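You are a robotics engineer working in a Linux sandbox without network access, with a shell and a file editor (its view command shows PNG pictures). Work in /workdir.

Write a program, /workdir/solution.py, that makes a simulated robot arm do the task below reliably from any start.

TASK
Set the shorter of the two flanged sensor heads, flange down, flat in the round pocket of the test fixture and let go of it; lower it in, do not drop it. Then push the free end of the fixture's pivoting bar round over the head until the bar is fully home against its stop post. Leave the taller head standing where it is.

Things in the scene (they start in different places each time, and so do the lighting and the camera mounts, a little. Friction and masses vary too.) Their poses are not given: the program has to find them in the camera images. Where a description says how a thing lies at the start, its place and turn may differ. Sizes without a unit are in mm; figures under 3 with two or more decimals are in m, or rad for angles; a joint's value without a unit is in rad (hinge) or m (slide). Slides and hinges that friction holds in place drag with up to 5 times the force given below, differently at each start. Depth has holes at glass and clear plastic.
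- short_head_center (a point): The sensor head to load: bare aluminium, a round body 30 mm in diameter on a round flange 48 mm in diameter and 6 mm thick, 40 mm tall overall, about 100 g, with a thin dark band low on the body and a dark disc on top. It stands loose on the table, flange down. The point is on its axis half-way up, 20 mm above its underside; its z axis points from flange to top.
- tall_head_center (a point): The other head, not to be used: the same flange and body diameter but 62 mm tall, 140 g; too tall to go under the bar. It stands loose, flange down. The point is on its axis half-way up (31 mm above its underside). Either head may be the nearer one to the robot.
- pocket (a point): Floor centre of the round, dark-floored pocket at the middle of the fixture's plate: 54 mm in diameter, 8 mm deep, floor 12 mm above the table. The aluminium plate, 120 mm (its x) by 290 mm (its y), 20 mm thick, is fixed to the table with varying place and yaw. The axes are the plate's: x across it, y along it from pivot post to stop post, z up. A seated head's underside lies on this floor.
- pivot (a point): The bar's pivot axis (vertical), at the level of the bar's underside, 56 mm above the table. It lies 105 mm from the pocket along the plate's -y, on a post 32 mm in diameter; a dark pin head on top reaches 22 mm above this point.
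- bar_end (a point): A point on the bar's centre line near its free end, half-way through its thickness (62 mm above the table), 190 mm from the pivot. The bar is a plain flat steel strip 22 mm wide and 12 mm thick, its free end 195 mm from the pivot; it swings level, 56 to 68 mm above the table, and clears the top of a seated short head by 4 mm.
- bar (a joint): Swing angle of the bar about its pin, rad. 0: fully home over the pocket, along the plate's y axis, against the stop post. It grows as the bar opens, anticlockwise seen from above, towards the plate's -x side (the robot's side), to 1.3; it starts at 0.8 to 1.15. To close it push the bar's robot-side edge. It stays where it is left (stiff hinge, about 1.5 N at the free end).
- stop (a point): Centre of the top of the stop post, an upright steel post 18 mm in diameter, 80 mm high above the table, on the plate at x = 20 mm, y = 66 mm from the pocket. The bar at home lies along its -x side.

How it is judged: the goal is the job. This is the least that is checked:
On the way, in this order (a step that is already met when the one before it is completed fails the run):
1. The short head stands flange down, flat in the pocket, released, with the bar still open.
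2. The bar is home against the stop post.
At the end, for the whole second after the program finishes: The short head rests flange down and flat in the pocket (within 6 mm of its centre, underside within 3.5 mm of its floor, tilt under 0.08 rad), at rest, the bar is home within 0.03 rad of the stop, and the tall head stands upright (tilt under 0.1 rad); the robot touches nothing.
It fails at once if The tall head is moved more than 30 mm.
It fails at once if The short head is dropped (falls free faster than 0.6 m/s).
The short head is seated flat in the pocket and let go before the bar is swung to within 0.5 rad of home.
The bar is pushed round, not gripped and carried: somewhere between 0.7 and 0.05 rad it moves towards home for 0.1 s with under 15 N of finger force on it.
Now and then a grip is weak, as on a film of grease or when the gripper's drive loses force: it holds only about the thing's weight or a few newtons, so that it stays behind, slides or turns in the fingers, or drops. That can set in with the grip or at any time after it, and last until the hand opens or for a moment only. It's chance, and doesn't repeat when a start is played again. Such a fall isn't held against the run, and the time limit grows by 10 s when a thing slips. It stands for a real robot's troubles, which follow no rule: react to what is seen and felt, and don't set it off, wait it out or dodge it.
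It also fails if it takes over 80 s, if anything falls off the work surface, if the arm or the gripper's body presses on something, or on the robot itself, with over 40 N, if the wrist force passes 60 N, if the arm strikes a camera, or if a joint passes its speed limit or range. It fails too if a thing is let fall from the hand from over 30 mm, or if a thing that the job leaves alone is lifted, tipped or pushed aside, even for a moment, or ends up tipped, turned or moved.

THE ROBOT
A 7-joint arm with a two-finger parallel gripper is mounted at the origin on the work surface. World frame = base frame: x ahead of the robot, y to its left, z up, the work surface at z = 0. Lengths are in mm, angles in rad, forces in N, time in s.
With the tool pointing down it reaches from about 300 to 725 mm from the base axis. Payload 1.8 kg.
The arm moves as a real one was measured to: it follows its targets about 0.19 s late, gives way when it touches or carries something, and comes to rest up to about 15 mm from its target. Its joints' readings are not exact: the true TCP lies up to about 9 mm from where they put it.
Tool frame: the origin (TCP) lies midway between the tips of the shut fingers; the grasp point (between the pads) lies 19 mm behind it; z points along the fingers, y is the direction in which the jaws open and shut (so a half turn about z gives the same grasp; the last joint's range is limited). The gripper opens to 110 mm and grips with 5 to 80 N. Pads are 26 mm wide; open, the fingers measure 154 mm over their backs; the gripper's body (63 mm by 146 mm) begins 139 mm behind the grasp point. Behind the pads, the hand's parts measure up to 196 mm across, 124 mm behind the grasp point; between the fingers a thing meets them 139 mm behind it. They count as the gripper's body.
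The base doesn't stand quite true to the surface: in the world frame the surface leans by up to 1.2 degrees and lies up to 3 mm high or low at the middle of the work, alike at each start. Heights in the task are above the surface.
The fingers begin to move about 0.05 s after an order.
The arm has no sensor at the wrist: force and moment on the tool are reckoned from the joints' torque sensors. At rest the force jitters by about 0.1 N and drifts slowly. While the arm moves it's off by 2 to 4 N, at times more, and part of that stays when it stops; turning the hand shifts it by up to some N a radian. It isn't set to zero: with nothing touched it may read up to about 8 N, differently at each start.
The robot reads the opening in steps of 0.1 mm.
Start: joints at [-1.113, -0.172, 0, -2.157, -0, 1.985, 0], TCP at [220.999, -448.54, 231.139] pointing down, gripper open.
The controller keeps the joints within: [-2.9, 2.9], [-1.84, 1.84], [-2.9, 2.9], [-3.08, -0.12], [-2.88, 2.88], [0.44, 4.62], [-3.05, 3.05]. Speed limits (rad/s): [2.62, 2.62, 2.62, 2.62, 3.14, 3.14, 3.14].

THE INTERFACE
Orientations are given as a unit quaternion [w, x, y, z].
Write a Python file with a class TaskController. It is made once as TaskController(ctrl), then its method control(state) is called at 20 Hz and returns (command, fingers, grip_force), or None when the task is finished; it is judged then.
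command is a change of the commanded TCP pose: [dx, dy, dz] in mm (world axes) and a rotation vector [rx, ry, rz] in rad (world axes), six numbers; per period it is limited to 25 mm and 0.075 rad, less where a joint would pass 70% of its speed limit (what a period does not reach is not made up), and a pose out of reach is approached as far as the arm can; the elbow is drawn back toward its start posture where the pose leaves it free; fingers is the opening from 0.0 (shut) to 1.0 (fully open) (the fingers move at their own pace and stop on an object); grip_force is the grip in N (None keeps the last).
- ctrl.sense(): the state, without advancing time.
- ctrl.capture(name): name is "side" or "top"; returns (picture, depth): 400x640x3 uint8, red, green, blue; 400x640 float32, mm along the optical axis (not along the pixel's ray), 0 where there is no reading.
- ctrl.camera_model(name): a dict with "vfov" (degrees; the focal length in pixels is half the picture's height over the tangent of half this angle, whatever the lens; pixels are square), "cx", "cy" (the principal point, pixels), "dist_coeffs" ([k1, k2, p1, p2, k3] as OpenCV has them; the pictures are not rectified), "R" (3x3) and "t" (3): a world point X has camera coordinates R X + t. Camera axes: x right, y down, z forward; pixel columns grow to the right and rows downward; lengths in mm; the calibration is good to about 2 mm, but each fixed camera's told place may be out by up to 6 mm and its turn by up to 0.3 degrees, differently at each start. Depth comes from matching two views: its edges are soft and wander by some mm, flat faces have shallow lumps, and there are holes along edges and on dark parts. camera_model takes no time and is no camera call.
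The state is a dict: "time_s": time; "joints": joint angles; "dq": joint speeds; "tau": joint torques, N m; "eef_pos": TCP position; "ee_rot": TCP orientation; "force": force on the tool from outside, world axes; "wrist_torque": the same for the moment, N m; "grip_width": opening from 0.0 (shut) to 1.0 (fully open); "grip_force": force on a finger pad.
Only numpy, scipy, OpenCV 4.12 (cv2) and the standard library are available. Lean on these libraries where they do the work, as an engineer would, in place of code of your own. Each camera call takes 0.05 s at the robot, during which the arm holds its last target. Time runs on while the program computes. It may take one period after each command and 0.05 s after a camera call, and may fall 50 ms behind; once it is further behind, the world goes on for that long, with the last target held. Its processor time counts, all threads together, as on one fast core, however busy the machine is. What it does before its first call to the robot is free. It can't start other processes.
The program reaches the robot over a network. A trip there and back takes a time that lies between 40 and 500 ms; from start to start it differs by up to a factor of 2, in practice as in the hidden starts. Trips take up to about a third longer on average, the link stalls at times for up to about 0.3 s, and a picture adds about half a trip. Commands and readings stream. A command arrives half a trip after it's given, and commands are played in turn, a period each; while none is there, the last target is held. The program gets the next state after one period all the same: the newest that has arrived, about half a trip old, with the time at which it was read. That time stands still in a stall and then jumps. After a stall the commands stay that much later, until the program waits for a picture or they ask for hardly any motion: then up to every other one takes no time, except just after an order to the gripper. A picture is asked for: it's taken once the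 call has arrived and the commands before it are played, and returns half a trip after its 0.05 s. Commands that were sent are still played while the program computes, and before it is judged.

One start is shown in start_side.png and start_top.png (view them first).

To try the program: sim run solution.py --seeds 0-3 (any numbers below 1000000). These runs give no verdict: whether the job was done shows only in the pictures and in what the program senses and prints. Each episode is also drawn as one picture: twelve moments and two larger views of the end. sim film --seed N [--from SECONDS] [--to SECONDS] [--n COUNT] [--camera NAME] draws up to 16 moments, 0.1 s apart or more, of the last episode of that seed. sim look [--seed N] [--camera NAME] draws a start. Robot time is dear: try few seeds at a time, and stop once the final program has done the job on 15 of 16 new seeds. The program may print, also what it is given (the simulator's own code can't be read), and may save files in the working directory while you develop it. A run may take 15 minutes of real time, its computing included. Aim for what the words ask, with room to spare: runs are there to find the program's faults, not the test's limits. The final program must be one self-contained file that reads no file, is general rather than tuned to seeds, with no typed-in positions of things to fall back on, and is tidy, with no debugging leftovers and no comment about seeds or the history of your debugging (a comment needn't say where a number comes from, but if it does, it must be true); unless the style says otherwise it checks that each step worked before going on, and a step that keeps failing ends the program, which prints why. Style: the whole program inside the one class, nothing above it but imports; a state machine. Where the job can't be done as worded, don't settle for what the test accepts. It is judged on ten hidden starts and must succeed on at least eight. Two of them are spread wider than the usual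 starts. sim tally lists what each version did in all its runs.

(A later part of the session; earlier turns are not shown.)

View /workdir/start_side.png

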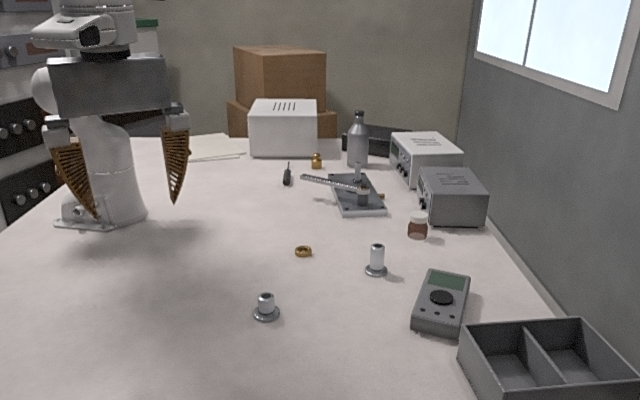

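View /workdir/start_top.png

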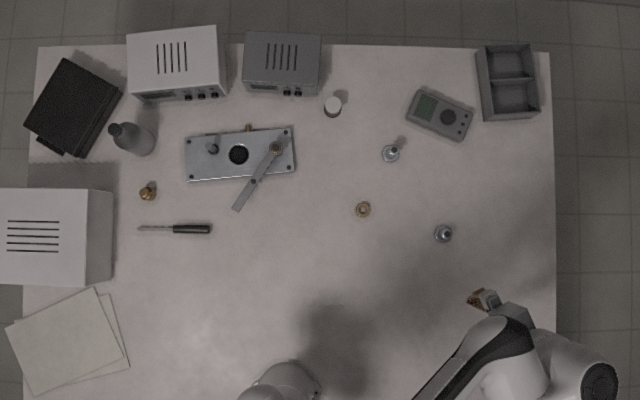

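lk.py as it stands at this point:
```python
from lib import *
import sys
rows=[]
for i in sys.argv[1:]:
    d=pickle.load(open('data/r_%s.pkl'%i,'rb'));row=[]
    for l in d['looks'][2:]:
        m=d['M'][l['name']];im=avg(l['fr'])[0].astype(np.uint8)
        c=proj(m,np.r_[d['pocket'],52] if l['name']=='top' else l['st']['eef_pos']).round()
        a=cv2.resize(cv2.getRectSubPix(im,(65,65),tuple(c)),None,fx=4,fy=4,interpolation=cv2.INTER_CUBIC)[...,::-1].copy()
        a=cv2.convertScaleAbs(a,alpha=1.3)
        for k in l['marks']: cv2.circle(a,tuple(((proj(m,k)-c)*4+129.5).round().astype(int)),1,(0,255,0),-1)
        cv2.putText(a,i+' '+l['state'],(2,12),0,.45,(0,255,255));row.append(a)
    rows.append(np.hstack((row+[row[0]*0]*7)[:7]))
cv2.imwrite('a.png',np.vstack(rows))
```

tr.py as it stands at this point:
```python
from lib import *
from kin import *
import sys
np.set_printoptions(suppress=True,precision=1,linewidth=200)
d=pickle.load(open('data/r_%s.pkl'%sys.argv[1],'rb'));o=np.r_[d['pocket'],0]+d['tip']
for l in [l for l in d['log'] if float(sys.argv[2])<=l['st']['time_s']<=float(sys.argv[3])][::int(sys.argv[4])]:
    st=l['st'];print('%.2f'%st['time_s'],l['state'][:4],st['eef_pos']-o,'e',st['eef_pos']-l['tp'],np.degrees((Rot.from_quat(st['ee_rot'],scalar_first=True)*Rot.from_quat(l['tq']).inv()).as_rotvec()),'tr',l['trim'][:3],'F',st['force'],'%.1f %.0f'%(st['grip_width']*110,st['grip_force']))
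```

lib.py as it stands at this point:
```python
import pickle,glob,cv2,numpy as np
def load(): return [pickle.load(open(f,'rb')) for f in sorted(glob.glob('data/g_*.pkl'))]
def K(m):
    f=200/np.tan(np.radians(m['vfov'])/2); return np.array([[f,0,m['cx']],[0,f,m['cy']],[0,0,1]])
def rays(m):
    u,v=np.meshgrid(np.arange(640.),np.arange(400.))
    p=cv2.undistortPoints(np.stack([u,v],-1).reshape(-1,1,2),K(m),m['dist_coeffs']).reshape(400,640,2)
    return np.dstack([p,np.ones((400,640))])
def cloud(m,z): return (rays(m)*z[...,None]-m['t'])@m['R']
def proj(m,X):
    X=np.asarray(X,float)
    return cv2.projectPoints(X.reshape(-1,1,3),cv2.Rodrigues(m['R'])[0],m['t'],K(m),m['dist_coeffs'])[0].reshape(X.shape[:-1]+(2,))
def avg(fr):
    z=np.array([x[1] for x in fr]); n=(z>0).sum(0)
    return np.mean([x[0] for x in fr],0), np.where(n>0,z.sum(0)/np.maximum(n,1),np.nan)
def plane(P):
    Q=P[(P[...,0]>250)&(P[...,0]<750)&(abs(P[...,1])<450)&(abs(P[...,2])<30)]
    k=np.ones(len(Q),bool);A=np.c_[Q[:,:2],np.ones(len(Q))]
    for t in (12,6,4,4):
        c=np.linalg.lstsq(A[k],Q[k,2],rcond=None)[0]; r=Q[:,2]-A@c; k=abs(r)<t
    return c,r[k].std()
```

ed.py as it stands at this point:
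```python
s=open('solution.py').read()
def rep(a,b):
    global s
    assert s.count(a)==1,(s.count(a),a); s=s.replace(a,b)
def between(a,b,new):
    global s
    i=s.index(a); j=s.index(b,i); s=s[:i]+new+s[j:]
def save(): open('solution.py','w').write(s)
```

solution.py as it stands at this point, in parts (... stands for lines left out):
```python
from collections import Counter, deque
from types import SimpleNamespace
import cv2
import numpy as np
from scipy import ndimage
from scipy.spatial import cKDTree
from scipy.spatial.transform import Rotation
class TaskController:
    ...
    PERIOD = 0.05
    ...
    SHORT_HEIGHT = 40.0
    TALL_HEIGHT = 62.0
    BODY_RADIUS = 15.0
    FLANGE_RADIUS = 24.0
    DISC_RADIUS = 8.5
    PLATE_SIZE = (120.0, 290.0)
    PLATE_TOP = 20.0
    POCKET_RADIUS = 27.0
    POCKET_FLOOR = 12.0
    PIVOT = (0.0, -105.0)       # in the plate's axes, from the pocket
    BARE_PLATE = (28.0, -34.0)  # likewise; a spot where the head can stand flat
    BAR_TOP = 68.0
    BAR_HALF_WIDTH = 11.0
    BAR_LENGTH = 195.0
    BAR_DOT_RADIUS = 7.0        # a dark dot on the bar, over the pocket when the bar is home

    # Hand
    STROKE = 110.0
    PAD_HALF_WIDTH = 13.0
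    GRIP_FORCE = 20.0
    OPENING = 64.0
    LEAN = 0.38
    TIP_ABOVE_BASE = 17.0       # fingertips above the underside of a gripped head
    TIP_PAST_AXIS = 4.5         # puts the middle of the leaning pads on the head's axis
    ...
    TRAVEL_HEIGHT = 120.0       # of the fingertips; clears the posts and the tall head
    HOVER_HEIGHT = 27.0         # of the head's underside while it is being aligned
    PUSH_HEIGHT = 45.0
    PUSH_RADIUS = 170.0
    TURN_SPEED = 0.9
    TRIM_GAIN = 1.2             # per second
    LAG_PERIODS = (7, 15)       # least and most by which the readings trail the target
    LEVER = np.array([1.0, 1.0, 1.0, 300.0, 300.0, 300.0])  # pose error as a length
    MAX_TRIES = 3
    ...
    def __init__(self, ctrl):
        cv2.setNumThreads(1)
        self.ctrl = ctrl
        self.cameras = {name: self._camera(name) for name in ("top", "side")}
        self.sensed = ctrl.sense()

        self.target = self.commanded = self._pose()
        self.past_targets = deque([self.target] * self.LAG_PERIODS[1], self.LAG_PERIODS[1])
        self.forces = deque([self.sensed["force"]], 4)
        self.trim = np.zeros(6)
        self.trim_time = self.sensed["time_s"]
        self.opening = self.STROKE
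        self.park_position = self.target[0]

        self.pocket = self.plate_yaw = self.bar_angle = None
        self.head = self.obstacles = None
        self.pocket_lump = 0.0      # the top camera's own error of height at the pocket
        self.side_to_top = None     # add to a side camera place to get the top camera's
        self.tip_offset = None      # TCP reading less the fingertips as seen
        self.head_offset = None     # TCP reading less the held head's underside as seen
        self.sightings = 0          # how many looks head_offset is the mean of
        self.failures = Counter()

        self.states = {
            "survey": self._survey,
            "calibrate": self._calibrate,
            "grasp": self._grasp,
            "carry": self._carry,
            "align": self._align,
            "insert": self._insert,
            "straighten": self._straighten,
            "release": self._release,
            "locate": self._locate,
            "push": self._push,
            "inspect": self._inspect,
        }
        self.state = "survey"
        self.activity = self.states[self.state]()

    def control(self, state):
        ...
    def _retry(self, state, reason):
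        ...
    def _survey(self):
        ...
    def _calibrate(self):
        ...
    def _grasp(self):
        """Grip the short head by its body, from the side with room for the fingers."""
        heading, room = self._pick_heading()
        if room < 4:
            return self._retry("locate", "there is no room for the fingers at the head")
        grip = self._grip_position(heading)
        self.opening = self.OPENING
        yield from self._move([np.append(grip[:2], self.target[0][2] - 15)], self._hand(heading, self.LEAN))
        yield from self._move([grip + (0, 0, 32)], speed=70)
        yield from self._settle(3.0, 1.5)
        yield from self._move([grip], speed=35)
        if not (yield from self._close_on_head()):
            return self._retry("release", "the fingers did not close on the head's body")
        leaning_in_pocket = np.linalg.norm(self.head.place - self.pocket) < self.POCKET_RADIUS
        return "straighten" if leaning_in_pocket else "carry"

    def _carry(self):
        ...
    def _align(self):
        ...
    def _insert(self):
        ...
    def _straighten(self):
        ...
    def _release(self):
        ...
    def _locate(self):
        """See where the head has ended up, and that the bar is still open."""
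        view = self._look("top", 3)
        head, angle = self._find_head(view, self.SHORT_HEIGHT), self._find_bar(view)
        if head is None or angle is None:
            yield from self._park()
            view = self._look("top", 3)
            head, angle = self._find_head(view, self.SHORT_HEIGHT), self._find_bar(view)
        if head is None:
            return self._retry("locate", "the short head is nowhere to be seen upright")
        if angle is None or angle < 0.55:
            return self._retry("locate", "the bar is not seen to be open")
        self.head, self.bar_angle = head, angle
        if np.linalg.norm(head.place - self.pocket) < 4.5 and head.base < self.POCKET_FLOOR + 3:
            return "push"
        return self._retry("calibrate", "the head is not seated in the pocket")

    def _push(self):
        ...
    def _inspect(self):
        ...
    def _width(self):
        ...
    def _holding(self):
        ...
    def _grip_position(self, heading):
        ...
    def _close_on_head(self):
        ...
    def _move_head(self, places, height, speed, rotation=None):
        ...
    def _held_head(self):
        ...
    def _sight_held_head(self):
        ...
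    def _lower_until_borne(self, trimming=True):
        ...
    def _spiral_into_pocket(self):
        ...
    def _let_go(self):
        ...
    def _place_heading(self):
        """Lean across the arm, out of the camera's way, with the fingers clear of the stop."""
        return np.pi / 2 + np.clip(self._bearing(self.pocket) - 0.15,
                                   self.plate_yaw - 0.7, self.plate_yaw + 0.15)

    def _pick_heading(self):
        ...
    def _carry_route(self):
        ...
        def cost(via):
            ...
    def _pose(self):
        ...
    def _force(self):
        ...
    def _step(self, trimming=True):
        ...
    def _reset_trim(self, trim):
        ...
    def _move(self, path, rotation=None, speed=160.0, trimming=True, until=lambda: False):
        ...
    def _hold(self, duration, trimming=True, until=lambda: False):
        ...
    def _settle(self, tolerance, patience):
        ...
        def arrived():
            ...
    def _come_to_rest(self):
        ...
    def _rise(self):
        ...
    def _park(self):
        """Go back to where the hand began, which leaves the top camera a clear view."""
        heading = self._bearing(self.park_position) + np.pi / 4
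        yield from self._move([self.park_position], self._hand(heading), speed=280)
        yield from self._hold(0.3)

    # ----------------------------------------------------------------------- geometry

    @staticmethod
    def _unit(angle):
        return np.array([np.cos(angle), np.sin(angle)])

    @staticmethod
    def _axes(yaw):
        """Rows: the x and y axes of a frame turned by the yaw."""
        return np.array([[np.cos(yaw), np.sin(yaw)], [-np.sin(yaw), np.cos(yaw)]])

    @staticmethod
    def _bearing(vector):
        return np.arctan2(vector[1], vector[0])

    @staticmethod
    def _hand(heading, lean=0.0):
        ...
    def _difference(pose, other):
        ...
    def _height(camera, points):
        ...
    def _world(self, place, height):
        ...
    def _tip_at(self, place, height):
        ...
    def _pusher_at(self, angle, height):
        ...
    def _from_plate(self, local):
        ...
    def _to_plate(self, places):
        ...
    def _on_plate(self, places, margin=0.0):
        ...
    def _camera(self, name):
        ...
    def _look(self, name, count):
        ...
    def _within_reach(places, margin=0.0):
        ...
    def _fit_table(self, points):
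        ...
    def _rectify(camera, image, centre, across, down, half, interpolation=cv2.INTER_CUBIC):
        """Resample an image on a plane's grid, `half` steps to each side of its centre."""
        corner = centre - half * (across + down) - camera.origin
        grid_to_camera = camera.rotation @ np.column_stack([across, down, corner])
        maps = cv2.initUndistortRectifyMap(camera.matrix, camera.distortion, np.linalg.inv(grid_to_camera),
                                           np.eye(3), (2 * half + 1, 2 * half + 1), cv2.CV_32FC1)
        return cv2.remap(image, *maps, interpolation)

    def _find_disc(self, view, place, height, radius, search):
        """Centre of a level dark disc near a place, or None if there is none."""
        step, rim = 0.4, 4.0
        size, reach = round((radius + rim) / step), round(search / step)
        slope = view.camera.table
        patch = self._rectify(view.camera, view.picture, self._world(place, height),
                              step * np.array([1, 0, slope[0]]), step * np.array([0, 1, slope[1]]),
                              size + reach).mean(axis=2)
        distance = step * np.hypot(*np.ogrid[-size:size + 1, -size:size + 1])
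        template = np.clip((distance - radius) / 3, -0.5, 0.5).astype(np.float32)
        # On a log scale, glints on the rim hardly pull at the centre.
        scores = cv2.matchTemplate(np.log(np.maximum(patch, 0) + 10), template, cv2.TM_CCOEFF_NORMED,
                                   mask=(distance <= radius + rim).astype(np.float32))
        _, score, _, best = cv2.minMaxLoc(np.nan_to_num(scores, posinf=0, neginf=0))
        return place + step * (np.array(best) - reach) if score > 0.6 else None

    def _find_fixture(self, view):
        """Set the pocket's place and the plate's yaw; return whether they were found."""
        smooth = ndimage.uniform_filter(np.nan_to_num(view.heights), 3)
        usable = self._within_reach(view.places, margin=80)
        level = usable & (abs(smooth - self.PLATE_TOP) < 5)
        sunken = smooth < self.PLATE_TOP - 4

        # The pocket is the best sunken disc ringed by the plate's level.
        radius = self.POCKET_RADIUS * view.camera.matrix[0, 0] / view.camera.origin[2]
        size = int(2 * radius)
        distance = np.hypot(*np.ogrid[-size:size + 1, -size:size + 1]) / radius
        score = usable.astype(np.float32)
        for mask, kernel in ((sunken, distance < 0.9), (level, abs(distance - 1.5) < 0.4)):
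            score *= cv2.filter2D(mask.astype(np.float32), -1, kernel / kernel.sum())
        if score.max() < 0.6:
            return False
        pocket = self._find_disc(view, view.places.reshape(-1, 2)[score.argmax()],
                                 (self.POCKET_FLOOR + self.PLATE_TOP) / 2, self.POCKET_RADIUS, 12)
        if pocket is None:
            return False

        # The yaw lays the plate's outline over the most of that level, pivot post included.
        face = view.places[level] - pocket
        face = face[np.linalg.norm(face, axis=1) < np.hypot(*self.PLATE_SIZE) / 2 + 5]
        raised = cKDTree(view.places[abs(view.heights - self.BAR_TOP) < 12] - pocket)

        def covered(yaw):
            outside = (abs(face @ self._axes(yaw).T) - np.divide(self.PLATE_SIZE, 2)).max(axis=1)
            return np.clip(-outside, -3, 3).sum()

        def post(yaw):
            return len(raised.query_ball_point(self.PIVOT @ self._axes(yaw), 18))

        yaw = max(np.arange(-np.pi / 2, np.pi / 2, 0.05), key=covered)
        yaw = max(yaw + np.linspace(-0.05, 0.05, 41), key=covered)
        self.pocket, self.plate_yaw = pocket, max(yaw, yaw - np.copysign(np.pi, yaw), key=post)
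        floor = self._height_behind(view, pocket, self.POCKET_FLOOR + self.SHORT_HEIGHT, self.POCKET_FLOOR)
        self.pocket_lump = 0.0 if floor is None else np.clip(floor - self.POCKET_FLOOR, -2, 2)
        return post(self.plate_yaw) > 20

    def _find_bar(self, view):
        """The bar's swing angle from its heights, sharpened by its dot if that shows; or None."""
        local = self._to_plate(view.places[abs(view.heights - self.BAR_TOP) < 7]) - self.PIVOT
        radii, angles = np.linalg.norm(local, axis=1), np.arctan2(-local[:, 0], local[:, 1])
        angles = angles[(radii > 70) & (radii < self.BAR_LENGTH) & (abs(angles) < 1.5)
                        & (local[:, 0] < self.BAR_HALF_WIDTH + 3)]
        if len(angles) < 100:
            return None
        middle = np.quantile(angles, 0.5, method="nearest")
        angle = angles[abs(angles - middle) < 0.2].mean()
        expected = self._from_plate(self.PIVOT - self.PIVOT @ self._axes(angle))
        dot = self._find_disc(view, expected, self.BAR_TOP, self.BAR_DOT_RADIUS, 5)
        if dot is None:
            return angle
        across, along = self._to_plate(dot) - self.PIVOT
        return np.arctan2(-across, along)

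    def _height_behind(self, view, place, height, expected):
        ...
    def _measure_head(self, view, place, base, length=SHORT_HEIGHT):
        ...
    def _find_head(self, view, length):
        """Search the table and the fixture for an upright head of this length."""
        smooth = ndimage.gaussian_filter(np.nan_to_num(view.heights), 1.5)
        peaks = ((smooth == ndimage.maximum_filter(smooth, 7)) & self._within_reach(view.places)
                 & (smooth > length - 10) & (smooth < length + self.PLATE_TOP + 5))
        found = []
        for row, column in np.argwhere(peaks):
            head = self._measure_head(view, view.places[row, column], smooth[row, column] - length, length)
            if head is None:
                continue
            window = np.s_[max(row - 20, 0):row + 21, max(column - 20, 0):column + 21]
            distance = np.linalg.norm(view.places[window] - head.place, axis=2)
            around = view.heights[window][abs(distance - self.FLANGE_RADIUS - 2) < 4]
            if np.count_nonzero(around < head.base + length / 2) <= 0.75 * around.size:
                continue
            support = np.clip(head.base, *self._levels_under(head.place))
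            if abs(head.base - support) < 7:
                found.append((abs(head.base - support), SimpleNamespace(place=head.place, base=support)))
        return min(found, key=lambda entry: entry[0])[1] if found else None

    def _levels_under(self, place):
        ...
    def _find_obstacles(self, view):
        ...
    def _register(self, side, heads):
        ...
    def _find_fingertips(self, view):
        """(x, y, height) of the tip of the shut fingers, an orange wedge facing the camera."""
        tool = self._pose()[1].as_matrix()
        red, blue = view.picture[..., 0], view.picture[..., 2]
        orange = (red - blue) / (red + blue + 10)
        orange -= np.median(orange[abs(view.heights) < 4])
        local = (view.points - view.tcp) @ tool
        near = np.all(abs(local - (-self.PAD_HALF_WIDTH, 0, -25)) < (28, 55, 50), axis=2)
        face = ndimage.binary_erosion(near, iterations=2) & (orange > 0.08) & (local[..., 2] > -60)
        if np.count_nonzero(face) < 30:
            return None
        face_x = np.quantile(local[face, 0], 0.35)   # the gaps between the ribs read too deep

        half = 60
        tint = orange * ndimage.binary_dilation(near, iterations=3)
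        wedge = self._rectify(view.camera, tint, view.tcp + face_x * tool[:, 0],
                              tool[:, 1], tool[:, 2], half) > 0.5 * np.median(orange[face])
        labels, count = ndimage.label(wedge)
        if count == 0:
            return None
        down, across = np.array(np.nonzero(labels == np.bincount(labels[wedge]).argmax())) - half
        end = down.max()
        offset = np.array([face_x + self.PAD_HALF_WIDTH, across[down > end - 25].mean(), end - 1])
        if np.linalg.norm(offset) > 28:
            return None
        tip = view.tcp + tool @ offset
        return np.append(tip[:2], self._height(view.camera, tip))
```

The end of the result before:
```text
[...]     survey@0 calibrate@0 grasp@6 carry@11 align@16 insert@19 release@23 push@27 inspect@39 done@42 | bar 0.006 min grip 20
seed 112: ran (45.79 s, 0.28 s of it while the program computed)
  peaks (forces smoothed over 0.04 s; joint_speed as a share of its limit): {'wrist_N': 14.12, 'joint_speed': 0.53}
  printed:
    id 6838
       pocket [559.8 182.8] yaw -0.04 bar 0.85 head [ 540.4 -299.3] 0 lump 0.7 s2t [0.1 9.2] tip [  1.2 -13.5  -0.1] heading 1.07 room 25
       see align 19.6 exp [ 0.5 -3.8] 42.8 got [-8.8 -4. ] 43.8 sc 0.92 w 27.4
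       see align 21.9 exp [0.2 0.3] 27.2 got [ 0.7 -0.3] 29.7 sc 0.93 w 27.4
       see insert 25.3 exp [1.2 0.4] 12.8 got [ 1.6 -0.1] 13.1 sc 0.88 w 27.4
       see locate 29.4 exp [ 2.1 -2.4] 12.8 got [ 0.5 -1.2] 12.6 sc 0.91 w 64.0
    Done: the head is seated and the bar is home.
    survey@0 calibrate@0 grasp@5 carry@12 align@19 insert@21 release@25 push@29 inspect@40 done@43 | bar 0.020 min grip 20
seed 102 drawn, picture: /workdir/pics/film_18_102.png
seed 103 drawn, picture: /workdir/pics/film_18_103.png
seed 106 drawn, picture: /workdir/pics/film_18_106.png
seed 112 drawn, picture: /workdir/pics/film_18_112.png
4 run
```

```bash
cd /workdir; python3 lk.py 3680 6145 4278 6838; python3 tr.py 6838 35.5 41.5 5; cat > rp.py <<'E'
from lib import *
import solution
np.set_printoptions(suppress=True,linewidth=220,precision=1)
sc=[];_mm=cv2.minMaxLoc
def _m(a):
    r=_mm(a);sc.append(round(r[1],2));return r
cv2.minMaxLoc=_m
class C:
    def __init__(s,d): s.d=d;s.i=0
    def camera_model(s,n): return s.d['M'][n]
    def sense(s): return s.l['st']
    def capture(s,n): s.i+=1; return s.l['fr'][s.i%len(s.l['fr'])]
def replay(f):
    d=pickle.load(open(f,'rb'));k=C(d);k.l=d['looks'][0];c=solution.TaskController(k);v=c._look('top',3);assert c._find_fixture(v);return d,k,c,v
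if __name__=='__main__':
  for f in sorted(glob.glob('data/r_*.pkl')):
    d,k,c,v=replay(f);ps=sc[-1];o=[]
    for L in (40,62):
        h=c._find_head(v,L);m=c._measure_head(v,h.place,0,L);o.append((sc[-1],round(float(m.base),1)))
    k.l=d['looks'][-1];v=c._look('top',3);a=c._find_bar(v)
    print(f,'pocket sc',ps,'heads',o,'bar %.3f'%a,sc[-1])
E
python3 rp.py
```

View /workdir/a.png

```text
35.50 push [-96.3  37.7  41.9] e [-29.4 -17.3  -3.3] [-0.2  0.2 10.2] tr [5.4 9.2 1.3] F [-2.1 -2.5 -2.6] 0.4 2
35.75 push [-85.5  43.9  42.1] e [-29.9 -15.   -3.2] [-0.2  0.3 10.3] tr [ 5.8 10.1  2.1] F [-1.1 -2.9 -3.5] 0.4 2
36.00 push [-74.6  49.2  42.4] e [-30.6 -12.9  -3.1] [-0.2  0.4 10.3] tr [ 6.1 10.9  2.9] F [-2.2 -3.3 -3.4] 0.4 2
36.25 push [-63.9  54.7  43. ] e [-31.7  -9.8  -2.6] [-0.1  0.4 10.3] tr [ 6.4 11.5  3.6] F [-2.  -3.4 -4. ] 0.4 2
36.50 push [-53.   59.8  44. ] e [-29.6  -5.9  -1.7] [-0.   0.4  9.3] tr [ 6.7 11.8  3.9] F [-3.3 -2.6 -4.2] 0.4 2
36.75 push [-41.6  63.9  44.8] e [-22.5  -2.   -1. ] [0.1 0.4 6. ] tr [ 6.7 11.8  3.9] F [-2.5 -3.1 -3.6] 0.4 2
37.00 push [-30.9  66.6  45.3] e [-16.1   1.   -0.5] [0.1 0.3 2.6] tr [ 6.7 11.8  3.9] F [-2.9 -2.  -3.1] 0.4 2
37.25 push [-26.   68.2  45.5] e [-15.4   2.7  -0.3] [0.1 0.4 1.3] tr [ 6.7 11.8  3.9] F [-3.  -3.6 -3.5] 0.4 2
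37.50 push [-25.5  68.3  45.6] e [-19.2   3.   -0.3] [-0.   0.7  1.2] tr [ 6.7 11.8  3.9] F [-5.  -3.4 -2.4] 0.4 3
37.74 push [-25.6  68.2  45.7] e [-23.4   3.   -0.3] [-0.2  1.1  1.2] tr [ 6.7 11.8  3.9] F [-6.2 -2.9 -1.8] 0.4 4
37.84 push [-25.6  68.1  45.7] e [-27.7   3.1  -0.3] [-0.3  1.3  1.1] tr [ 6.7 11.8  3.9] F [-7.5 -2.6 -1.8] 0.4 4
38.24 push [-25.6  67.8  45.8] e [-32.    3.1  -0.2] [-0.5  2.   1. ] tr [ 6.7 11.8  3.9] F [-9.8 -3.4 -0.6] 0.4 5
38.50 push [-25.6  67.7  45.9] e [-28.1  -5.3  -3.2] [-0.7  2.3  0.1] tr [1.7 3.  0.3] F [-11.   -2.5  -0.3] 0.4 6
38.74 push [-25.7  67.6  46. ] e [-6.1 -3.9 -1.9] [-0.8  2.8  0.3] tr [1.7 3.  0.3] F [-11.8  -2.4  -0.1] 0.4 7
39.00 push [-25.9  67.6  45.9] e [17.1 -2.3 -0.6] [-0.7  3.   0.6] tr [1.7 3.  0.3] F [-10.8  -3.7   0.3] 0.4 6
39.25 push [-26.5  68.6  44.7] e [28.8 -0.4 -1.2] [-0.5  2.7  0.6] tr [1.7 3.  0.3] F [-2.6 -1.7 -1. ] 0.4 2
39.49 push [-28.2  73.   42. ] e [ 27.4   3.9 -11. ] [0.4 0.9 0.2] tr [1.6 2.8 1.3] F [ 3.4 -0.6 -2.1] 0.4 0
39.74 push [-43.5  72.8  41.6] e [ 12.1   3.8 -35.7] [ 0.6  0.7 -0.1] tr [1.4 2.  2.8] F [ 2.3 -0.9 -2.1] 0.4 0
40.00 push [-49.   72.3  45.8] e [  6.6   3.2 -59.2] [ 0.7  0.5 -0.2] tr [-0.1  1.1  3.5] F [ 3.2 -0.1 -4.8] 0.4 0
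40.23 push [-43.2  75.   62.1] e [ 12.4   6.  -57.9] [ 1.3 -0.8 -0.2] tr [-2.2  0.1  3.3] F [ 2.9 -0.3 -3.8] 0.4 0
40.50 insp [-46.3  74.4  92.9] e [ 13.1  14.3 -29. ] [ 1.5 -1.2  0. ] tr [-4.2 -1.   3.6] F [ 4.2  0.4 -4.7] 0.4 0
40.75 insp [-50.1  73.1 116.6] e [ 24.3  48.5 -11.1] [ 1.4 -1.4  0.9] tr [-5.7 -2.   3.7] F [ 1.8  1.  -2.4] 0.4 0
40.99 insp [-52.6  71.1 121.7] e [ 47.1 106.4 -15.7] [ 1.2 -1.3  2.4] tr [-6.7 -2.7  3.5] F [ 2.   1.4 -3.2] 0.4 0
41.22 insp [-58.6  54.3 122.3] e [ 74.5 168.7 -27.9] [ 0.6 -0.9  3.3] tr [-7.3 -2.8  3.4] F [ 4.1  2.2 -4.2] 0.4 0
41.50 insp [-78.3  -7.  130.8] e [ 93.8 199.7 -34.3] [-0.2 -0.2  3.3] tr [-8.9 -2.7  3.8] F [ 3.5  0.3 -3.7] 0.4 0
data/r_0962.pkl pocket sc 0.92 heads [(0.93, -0.8), (0.92, -2.6)] bar 0.007 0.89
data/r_2791.pkl pocket sc 0.92 heads [(0.91, 0.6), (0.92, 3.5)] bar -0.000 0.92
data/r_3680.pkl pocket sc 0.95 heads [(0.82, -1.3), (0.83, 0.2)] bar 0.011 0.95
data/r_4278.pkl pocket sc 0.93 heads [(0.9, -0.6), (0.89, -0.8)] bar 0.006 0.93
data/r_6145.pkl pocket sc 0.92 heads [(0.94, -1.2), (0.92, -0.0)] bar -0.003 0.95
data/r_6666.pkl pocket sc 0.93 heads [(0.87, 0.9), (0.9, 0.5)] bar 0.007 0.95
data/r_6838.pkl pocket sc 0.92 heads [(0.92, 0.5), (0.91, 0.5)] bar 0.020 0.93
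data/r_8823.pkl pocket sc 0.92 heads [(0.93, 1.2), (0.92, 1.1)] bar 0.015 0.95
data/r_9402.pkl pocket sc 0.93 heads [(0.93, 2.2), (0.93, -0.1)] bar -0.007 0.94
data/r_9443.pkl pocket sc 0.92 heads [(0.89, 0.4), (0.89, 1.5)] bar -0.001 0.93
```

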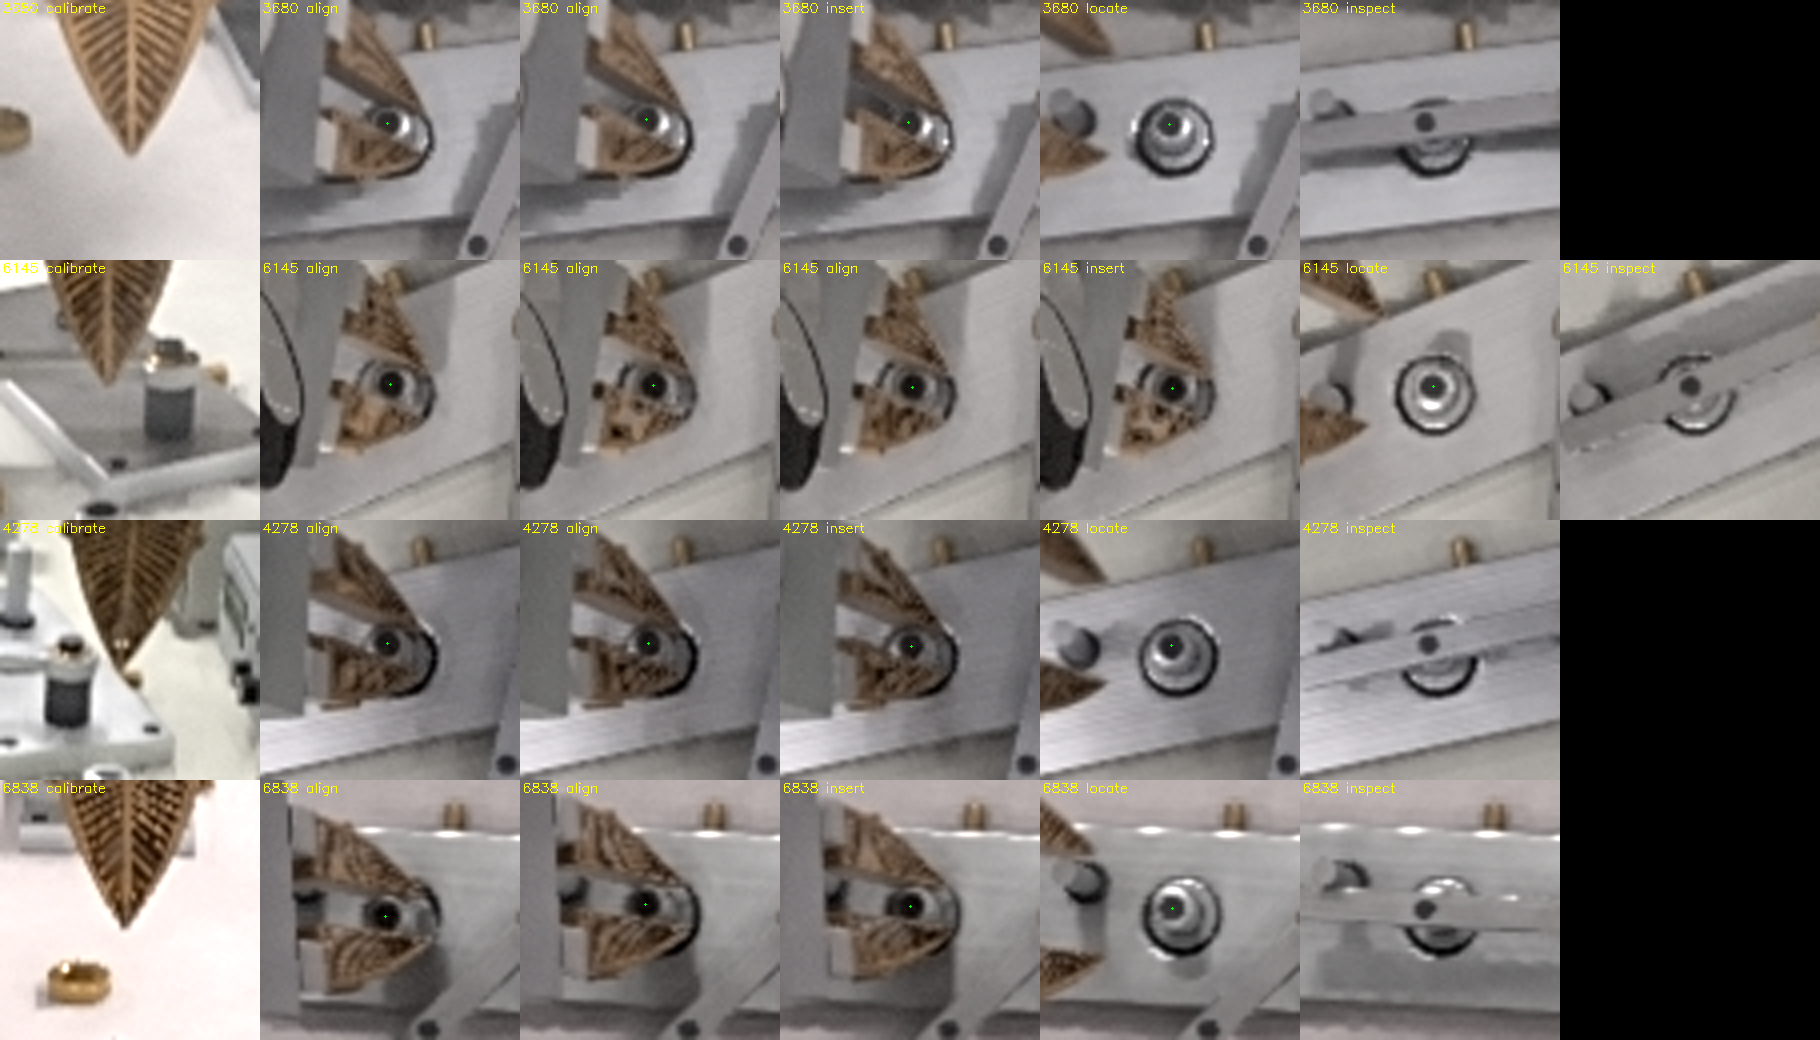

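```bash
cd /workdir; cat > v.py <<'E'
from rp import *
def centroid(c,v,p,h,r):
    for _ in range(2):
        n=int((r+6)/.4);t=v.camera.table
        a=c._rectify(v.camera,v.picture,c._world(p,h),.4*np.array([1,0,t[0]]),.4*np.array([0,1,t[1]]),n).mean(2)
        y,x=np.mgrid[-n:n+1,-n:n+1]*.4;d=np.hypot(x,y);lo=np.median(a[d<r*.6]);hi=np.median(a[abs(d-r-4)<1.5])
        w=np.clip((0.7-(a-lo)/(hi-lo))/.4,0,1)*(d<r+3);p=p+[(w*x).sum()/w.sum(),(w*y).sum()/w.sum()]
    return p
E=[]
for f in sorted(glob.glob('data/r_*.pkl')):
    d,k,c,v=replay(f)
    S=[c._find_disc(v,c._from_plate(np.array([47.*a,132.*b])),21,6,7) for a in(-1,1) for b in (-1,1)]
    if any(s is None for s in S): print('no');continue
    S=np.array(S);ref=S.mean(0);ax=S[1]+S[3]-S[0]-S[2]
    e=[c.pocket-ref,c._find_disc(v,c.pocket,20,27,5)-ref,centroid(c,v,c.pocket,20,27)-ref]
    k.l=d['looks'][-1];w=c._look('top',3);e.append(c._find_disc(w,c.pocket,68,7,6)-ref)
    print(f,*e,'yaw err %.3f'%(c.plate_yaw-np.arctan2(-ax[0],ax[1])));E.append(e)
np.set_printoptions(precision=2);print(np.mean(E,0).ravel(),np.std(E,0).ravel())
E
python3 v.py
```

```text
data/r_0962.pkl [0.2 1.3] [-0.2  0.9] [-0.2  1. ] [-0.6 -0.3] yaw err 0.006
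data/r_2791.pkl [-0.8  1. ] [-1.6  0.2] [-1.4  0.1] [-0.8  0.2] yaw err -0.007
data/r_3680.pkl [ 0.4 -0.8] [-0.8 -1.2] [-0.7 -1. ] [-0.8 -0. ] yaw err 0.004
data/r_4278.pkl [-0.1  0.9] [-0.9  0.1] [-1.1  0.3] [-0.9  0.1] yaw err -0.001
data/r_6145.pkl [-0.7  0.1] [-1.1  0.1] [-0.9 -0. ] [-0.7  0.1] yaw err -0.003
data/r_6666.pkl [-0.  -0.2] [-0.8 -0.6] [-1.  -0.5] [-0.8  0.2] yaw err 0.003
data/r_6838.pkl [1.6 0. ] [ 1.2 -0.8] [ 1.1 -0.8] [-0.4  0. ] yaw err -0.002
data/r_8823.pkl [1.1 0.7] [0.7 0.3] [0.5 0.3] [-0.5  0.3] yaw err 0.001
data/r_9402.pkl [-0.7  0.5] [-1.1 -0.3] [-1.2 -0.2] [-0.3  0.1] yaw err 0.008
data/r_9443.pkl [-0.9  0. ] [-1.3 -0.4] [-1.4 -0.4] [-0.9 -0.4] yaw err -0.005
[ 0.01  0.35 -0.59 -0.17 -0.62 -0.11 -0.67  0.03] [0.8  0.61 0.85 0.58 0.8  0.57 0.2  0.21]
```

```bash
cd /workdir; python3 - <<'E'
from ed import *
rep("    BAR_TOP = 68.0\n","    SCREW = (47.0, 132.0)       # likewise; one of four dark screws at the corners\n    SCREW_RADIUS = 6.0\n    SCREW_TOP = 22.0\n    BAR_TOP = 68.0\n")
rep("""key=post)
        floor = self._height_behind(view, pocket,""","""key=post)
        self._refine_fixture(view)
        floor = self._height_behind(view, pocket,""")
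rep("    def _find_bar(",'''    def _refine_fixture(self, view):
        """Sharpen the pose on the corner screws, if all show: light shifts the pocket's outline."""
        corners = np.array([(-1, -1), (-1, 1), (1, -1), (1, 1)])
        screws = [self._find_disc(view, place, self.SCREW_TOP, self.SCREW_RADIUS, 6)
                  for place in self._from_plate(corners * self.SCREW)]
        if any(screw is None for screw in screws):
            return
        centre = np.mean(screws, axis=0)
        if np.linalg.norm(centre - self.pocket) < 3:
            along = corners[:, 1] @ screws
            self.pocket, self.plate_yaw = centre, np.arctan2(-along[0], along[1])

    def _find_bar(''')
rep("""            head = self._measure_head(view, view.places[row, column], smooth[row, column] - length, length)
            if head is None:
                continue
""","""            if self._orange(cv2.getRectSubPix(view.picture, (9, 9), (int(column), int(row)))).mean() > 0.12:
                continue   # brass
            head = self._measure_head(view, view.places[row, column], smooth[row, column] - length, length)
            if head is None:
                continue
""")
rep("around.size:\n                continue\n","around.size:\n                continue   # part of something wider\n")
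rep("""        red, blue = view.picture[..., 0], view.picture[..., 2]
        orange = (red - blue) / (red + blue + 10)
""","""        orange = self._orange(view.picture)
""")
rep("    def _find_disc(",'''    @staticmethod
    def _orange(picture):
        red, blue = picture[..., 0], picture[..., 2]
        return (red - blue) / (red + blue + 10)

    def _find_disc(''')
rep("self._bearing(self.pocket) - 0.15,","self._bearing(self.pocket) - 0.2,")
save()
E
cat > inj.py <<'E'

_B2=TaskController
class TaskController(_B2):
    PLAN=__PLAN__
    n=0
    def _hand(s,heading,lean=0.):
        m=s.PLAN.get(getattr(s,'id',None))
        if isinstance(m,float) and s.state in('carry','straighten') and lean>0 and not s.failures['the head is not seated in the pocket']: pass
        if isinstance(m,float) and s.state=='grasp' and not s.failures: lean-=m
        return _B2._hand(heading,lean)
    def control(s,st):
        r=super().control(st);m=s.PLAN.get(s.id)
        if r is not None and s.n==0 and s.state in('carry','align'):
            h=s._held_head();d=np.linalg.norm(h.place-s.pocket)
            if (m=='mid' and np.linalg.norm(h.place-s.head.place)>20) or (m=='hover' and s.state=='align') or (m=='high' and d<15) or m=='lift':
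                s.n=1;print('   INJECT',m,'%.1f'%st['time_s'])
        if 0<s.n<8:
            s.n+=1;return r[0],34/110,r[2]
        if m=='lift' and 0<s.n<14:
            s.n+=1;return r[0],34/110,r[2]
        return r
E
python3 rp.py; { cat solution.py wrap.py; sed "s/__PLAN__/{'8823':'mid','9402':'hover','6666':'high','4278':0.25}/" inj.py; } > devi.py; sim run devi.py --seeds 3,0,4,106
```

```text
data/r_0962.pkl pocket sc 0.93 heads [(0.93, -0.8), (0.92, -2.6)] bar 0.003 0.89
data/r_2791.pkl pocket sc 0.92 heads [(0.91, 0.6), (0.92, 3.5)] bar 0.006 0.92
data/r_3680.pkl pocket sc 0.92 heads [(0.82, -1.3), (0.83, 0.2)] bar 0.004 0.95
data/r_4278.pkl pocket sc 0.94 heads [(0.9, -0.6), (0.89, -0.8)] bar 0.006 0.93
data/r_6145.pkl pocket sc 0.94 heads [(0.94, -1.2), (0.92, -0.0)] bar 0.003 0.95
data/r_6666.pkl pocket sc 0.93 heads [(0.87, 0.9), (0.9, 0.5)] bar 0.005 0.95
data/r_6838.pkl pocket sc 0.93 heads [(0.92, 0.5), (0.91, 0.5)] bar 0.006 0.93
data/r_8823.pkl pocket sc 0.93 heads [(0.93, 1.2), (0.92, 1.1)] bar 0.003 0.95
data/r_9402.pkl pocket sc 0.92 heads [(0.93, 2.2), (0.93, -0.1)] bar -0.002 0.94
data/r_9443.pkl pocket sc 0.94 heads [(0.89, 0.4), (0.89, 1.5)] bar 0.007 0.93
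seed 3: ran (59.06 s, 0.29 s of it while the program computed)
  peaks (forces smoothed over 0.04 s; joint_speed as a share of its limit): {'wrist_N': 14.39, 'joint_speed': 0.5}
  printed:
    id 8823
       pocket [567.  118.4] yaw 0.24 bar 0.83 head [ 550.3 -371.2] 0 lump 0.3 s2t [-3.  -7.9] tip [ 1.5 -4.5 -1.1] heading 0.98 room 25
       INJECT mid 13.3
    Trying again from state 'release': the head slipped out of the fingers.
       see locate 16.8 exp [   3.9 -377.4] 0.3 got [   3.4 -376.9] 0.8 sc 0.92 w 64.0
       see locate 19.7 exp [   3.9 -377.5] 1.2 got [   3.5 -377. ] 1.5 sc 0.91 w 64.0
    Trying again from state 'calibrate': the head is not seated in the pocket.
       pocket [567.  118.4] yaw 0.24 bar 0.83 head [ 570.5 -258.6] 0 lump 0.3 s2t [-3.  -7.9] tip [ 2.8 -3.8 -0.3] heading 0.75 room 25
       see align 33.5 exp [ 1.1 -1.9] 45.3 got [-6.4 -5. ] 44.6 sc 0.90 w 27.3
       see align 36.3 exp [ 0.1 -0.1] 27.8 got [ 0.3 -0. ] 29.8 sc 0.94 w 27.3
       see insert 39.6 exp [1.6 0.4] 12.9 got [1.6 0.4] 12.8 sc 0.93 w 27.3
       see locate 43.5 exp [-0.4 -2. ] 12.9 got [1.1 0.4] 13.1 sc 0.89 w 64.0
    Done: the head is seated and the bar is home.
    survey@0 calibrate@0 grasp@5 carry@11 release@14 locate@16 calibrate@19 grasp@22 carry@28 align@33 insert@36 release@39 push@43 inspect@54 done@57 | bar 0.001 min grip 0
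seed 0: ran (59.16 s, 0.29 s of it while the program computed)
  peaks (forces smoothed over 0.04 s; joint_speed as a share of its limit): {'wrist_N': 22.22, 'joint_speed': 0.54}
  printed:
    id 9402
       pocket [643.7 161.4] yaw -0.04 bar 1.08 head [ 531.7 -279.3] 0 lump -0.9 s2t [4.  3.2] tip [-2.3 -9.3 -2.5] heading 1.09 room 25
       see align 17.5 exp [1.5 0.3] 40.7 got [-3.5 -2.3] 41.7 sc 0.93 w 27.4
       INJECT hover 16.9
       see align 22.5 exp [ 1.9 -0.1] 38.8 got [3.5 0.2] 18.0 sc 0.81 w 25.0
       see align 27.4 exp [2.8 0.6] 18.6 got [3.6 0.6] 18.3 sc 0.77 w 24.8
    The alignment was not confirmed by sight: going on by touch.
       see insert 33.3 exp [2.5 0.8] 18.5 got [4.5 0.5] 16.1 sc 0.77 w 24.8
    The head is on the pocket's rim: feeling for the pocket.
    Trying again from state 'straighten': the head does not go into the pocket.
    Trying again from state 'release': the head slipped out of the fingers.
       see locate 41.6 exp [-1.6  0.1] 11.5 got [-1.  -0.9] 12.5 sc 0.90 w 64.0
    Done: the head is seated and the bar is home.
    survey@0 calibrate@0 grasp@5 carry@10 align@17 insert@31 straighten@37 release@39 push@41 inspect@54 done@57 | bar 0.005 min grip 0
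seed 4: ran (35.7 s, 0.26 s of it while the program computed)
  peaks (forces smoothed over 0.04 s; joint_speed as a share of its limit): {'wrist_N': 12.38, 'joint_speed': 0.54}
  printed:
    id 6666
       pocket [649.2  25.7] yaw -0.01 bar 1.01 head [ 543.  -271.9] 0 lump -0.4 s2t [ 0.8 10.8] tip [  4.1 -12.5   2.5] heading 1.11 room 25
       INJECT high 15.4
    Trying again from state 'release': the head slipped out of the fingers.
       see locate 19.2 exp [-3.9 -5.4] 11.5 got [-0.1 -2.3] 12.4 sc 0.93 w 64.0
    Done: the head is seated and the bar is home.
    survey@0 calibrate@0 grasp@5 carry@12 release@16 push@18 inspect@31 done@33 | bar 0.006 min grip 0
seed 106: ran (68.61 s, 0.42 s of it while the program computed)
  peaks (forces smoothed over 0.04 s; joint_speed as a share of its limit): {'wrist_N': 11.36, 'joint_speed': 0.39}
  printed:
    id 4278
       pocket [653.2  78.1] yaw 0.18 bar 1.14 head [ 677.4 -146.7] 0 lump 1.2 s2t [-0.3 -8.4] tip [ 2.6 -3.9 -1.1] heading 1.36 room 25
       see align 17.2 exp [ 3.7 -1.8] 44.2 got [1.4 3. ] 41.9 sc 0.80 w 27.3
       see align 19.3 exp [0.7 0.3] 26.7 got [0.2 0.3] 27.1 sc 0.75 w 27.3
       see insert 22.3 exp [0.8 0.7] 17.5 got [ 0.7 -0.2] 18.2 sc 0.70 w 27.3
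    The head is on the pocket's rim: feeling for the pocket.
    Trying again from state 'straighten': the head does not go into the pocket.
       see straighten 31.5 exp [ 33.6 -28.4] 20.0 got [ 31.7 -33.2] 19.6 sc 0.91 w 64.0
       see align 36.3 exp [ 0.9 -0.1] 36.6 got [ 2.6 -0.7] 37.8 sc 0.85 w 27.4
       see align 40.7 exp [-1.1 -0.2] 27.7 got [-2.2 -0.5] 27.1 sc 0.87 w 27.4
       see align 44.2 exp [-1.3 -0.5] 26.1 got [-1.8 -0.5] 26.3 sc 0.90 w 27.4
    The alignment was not confirmed by sight: going on by touch.
       see insert 47.9 exp [ 0.9 -0.1] 12.4 got [ 0.  -0.5] 12.5 sc 0.84 w 27.4
       see locate 51.7 exp [-0.8 -0.9] 12.7 got [ 0.4 -0.5] 12.5 sc 0.92 w 64.0
    Done: the head is seated and the bar is home.
    survey@0 calibrate@0 grasp@6 carry@11 align@17 insert@19 straighten@26 align@36 insert@45 release@47 push@51 inspect@63 done@66 | bar 0.006 min grip 20
seed 0 drawn, picture: /workdir/pics/film_22_0.png
seed 3 drawn, picture: /workdir/pics/film_22_3.png
seed 4 drawn, picture: /workdir/pics/film_22_4.png
seed 106 drawn, picture: /workdir/pics/film_22_106.png
4 run
```

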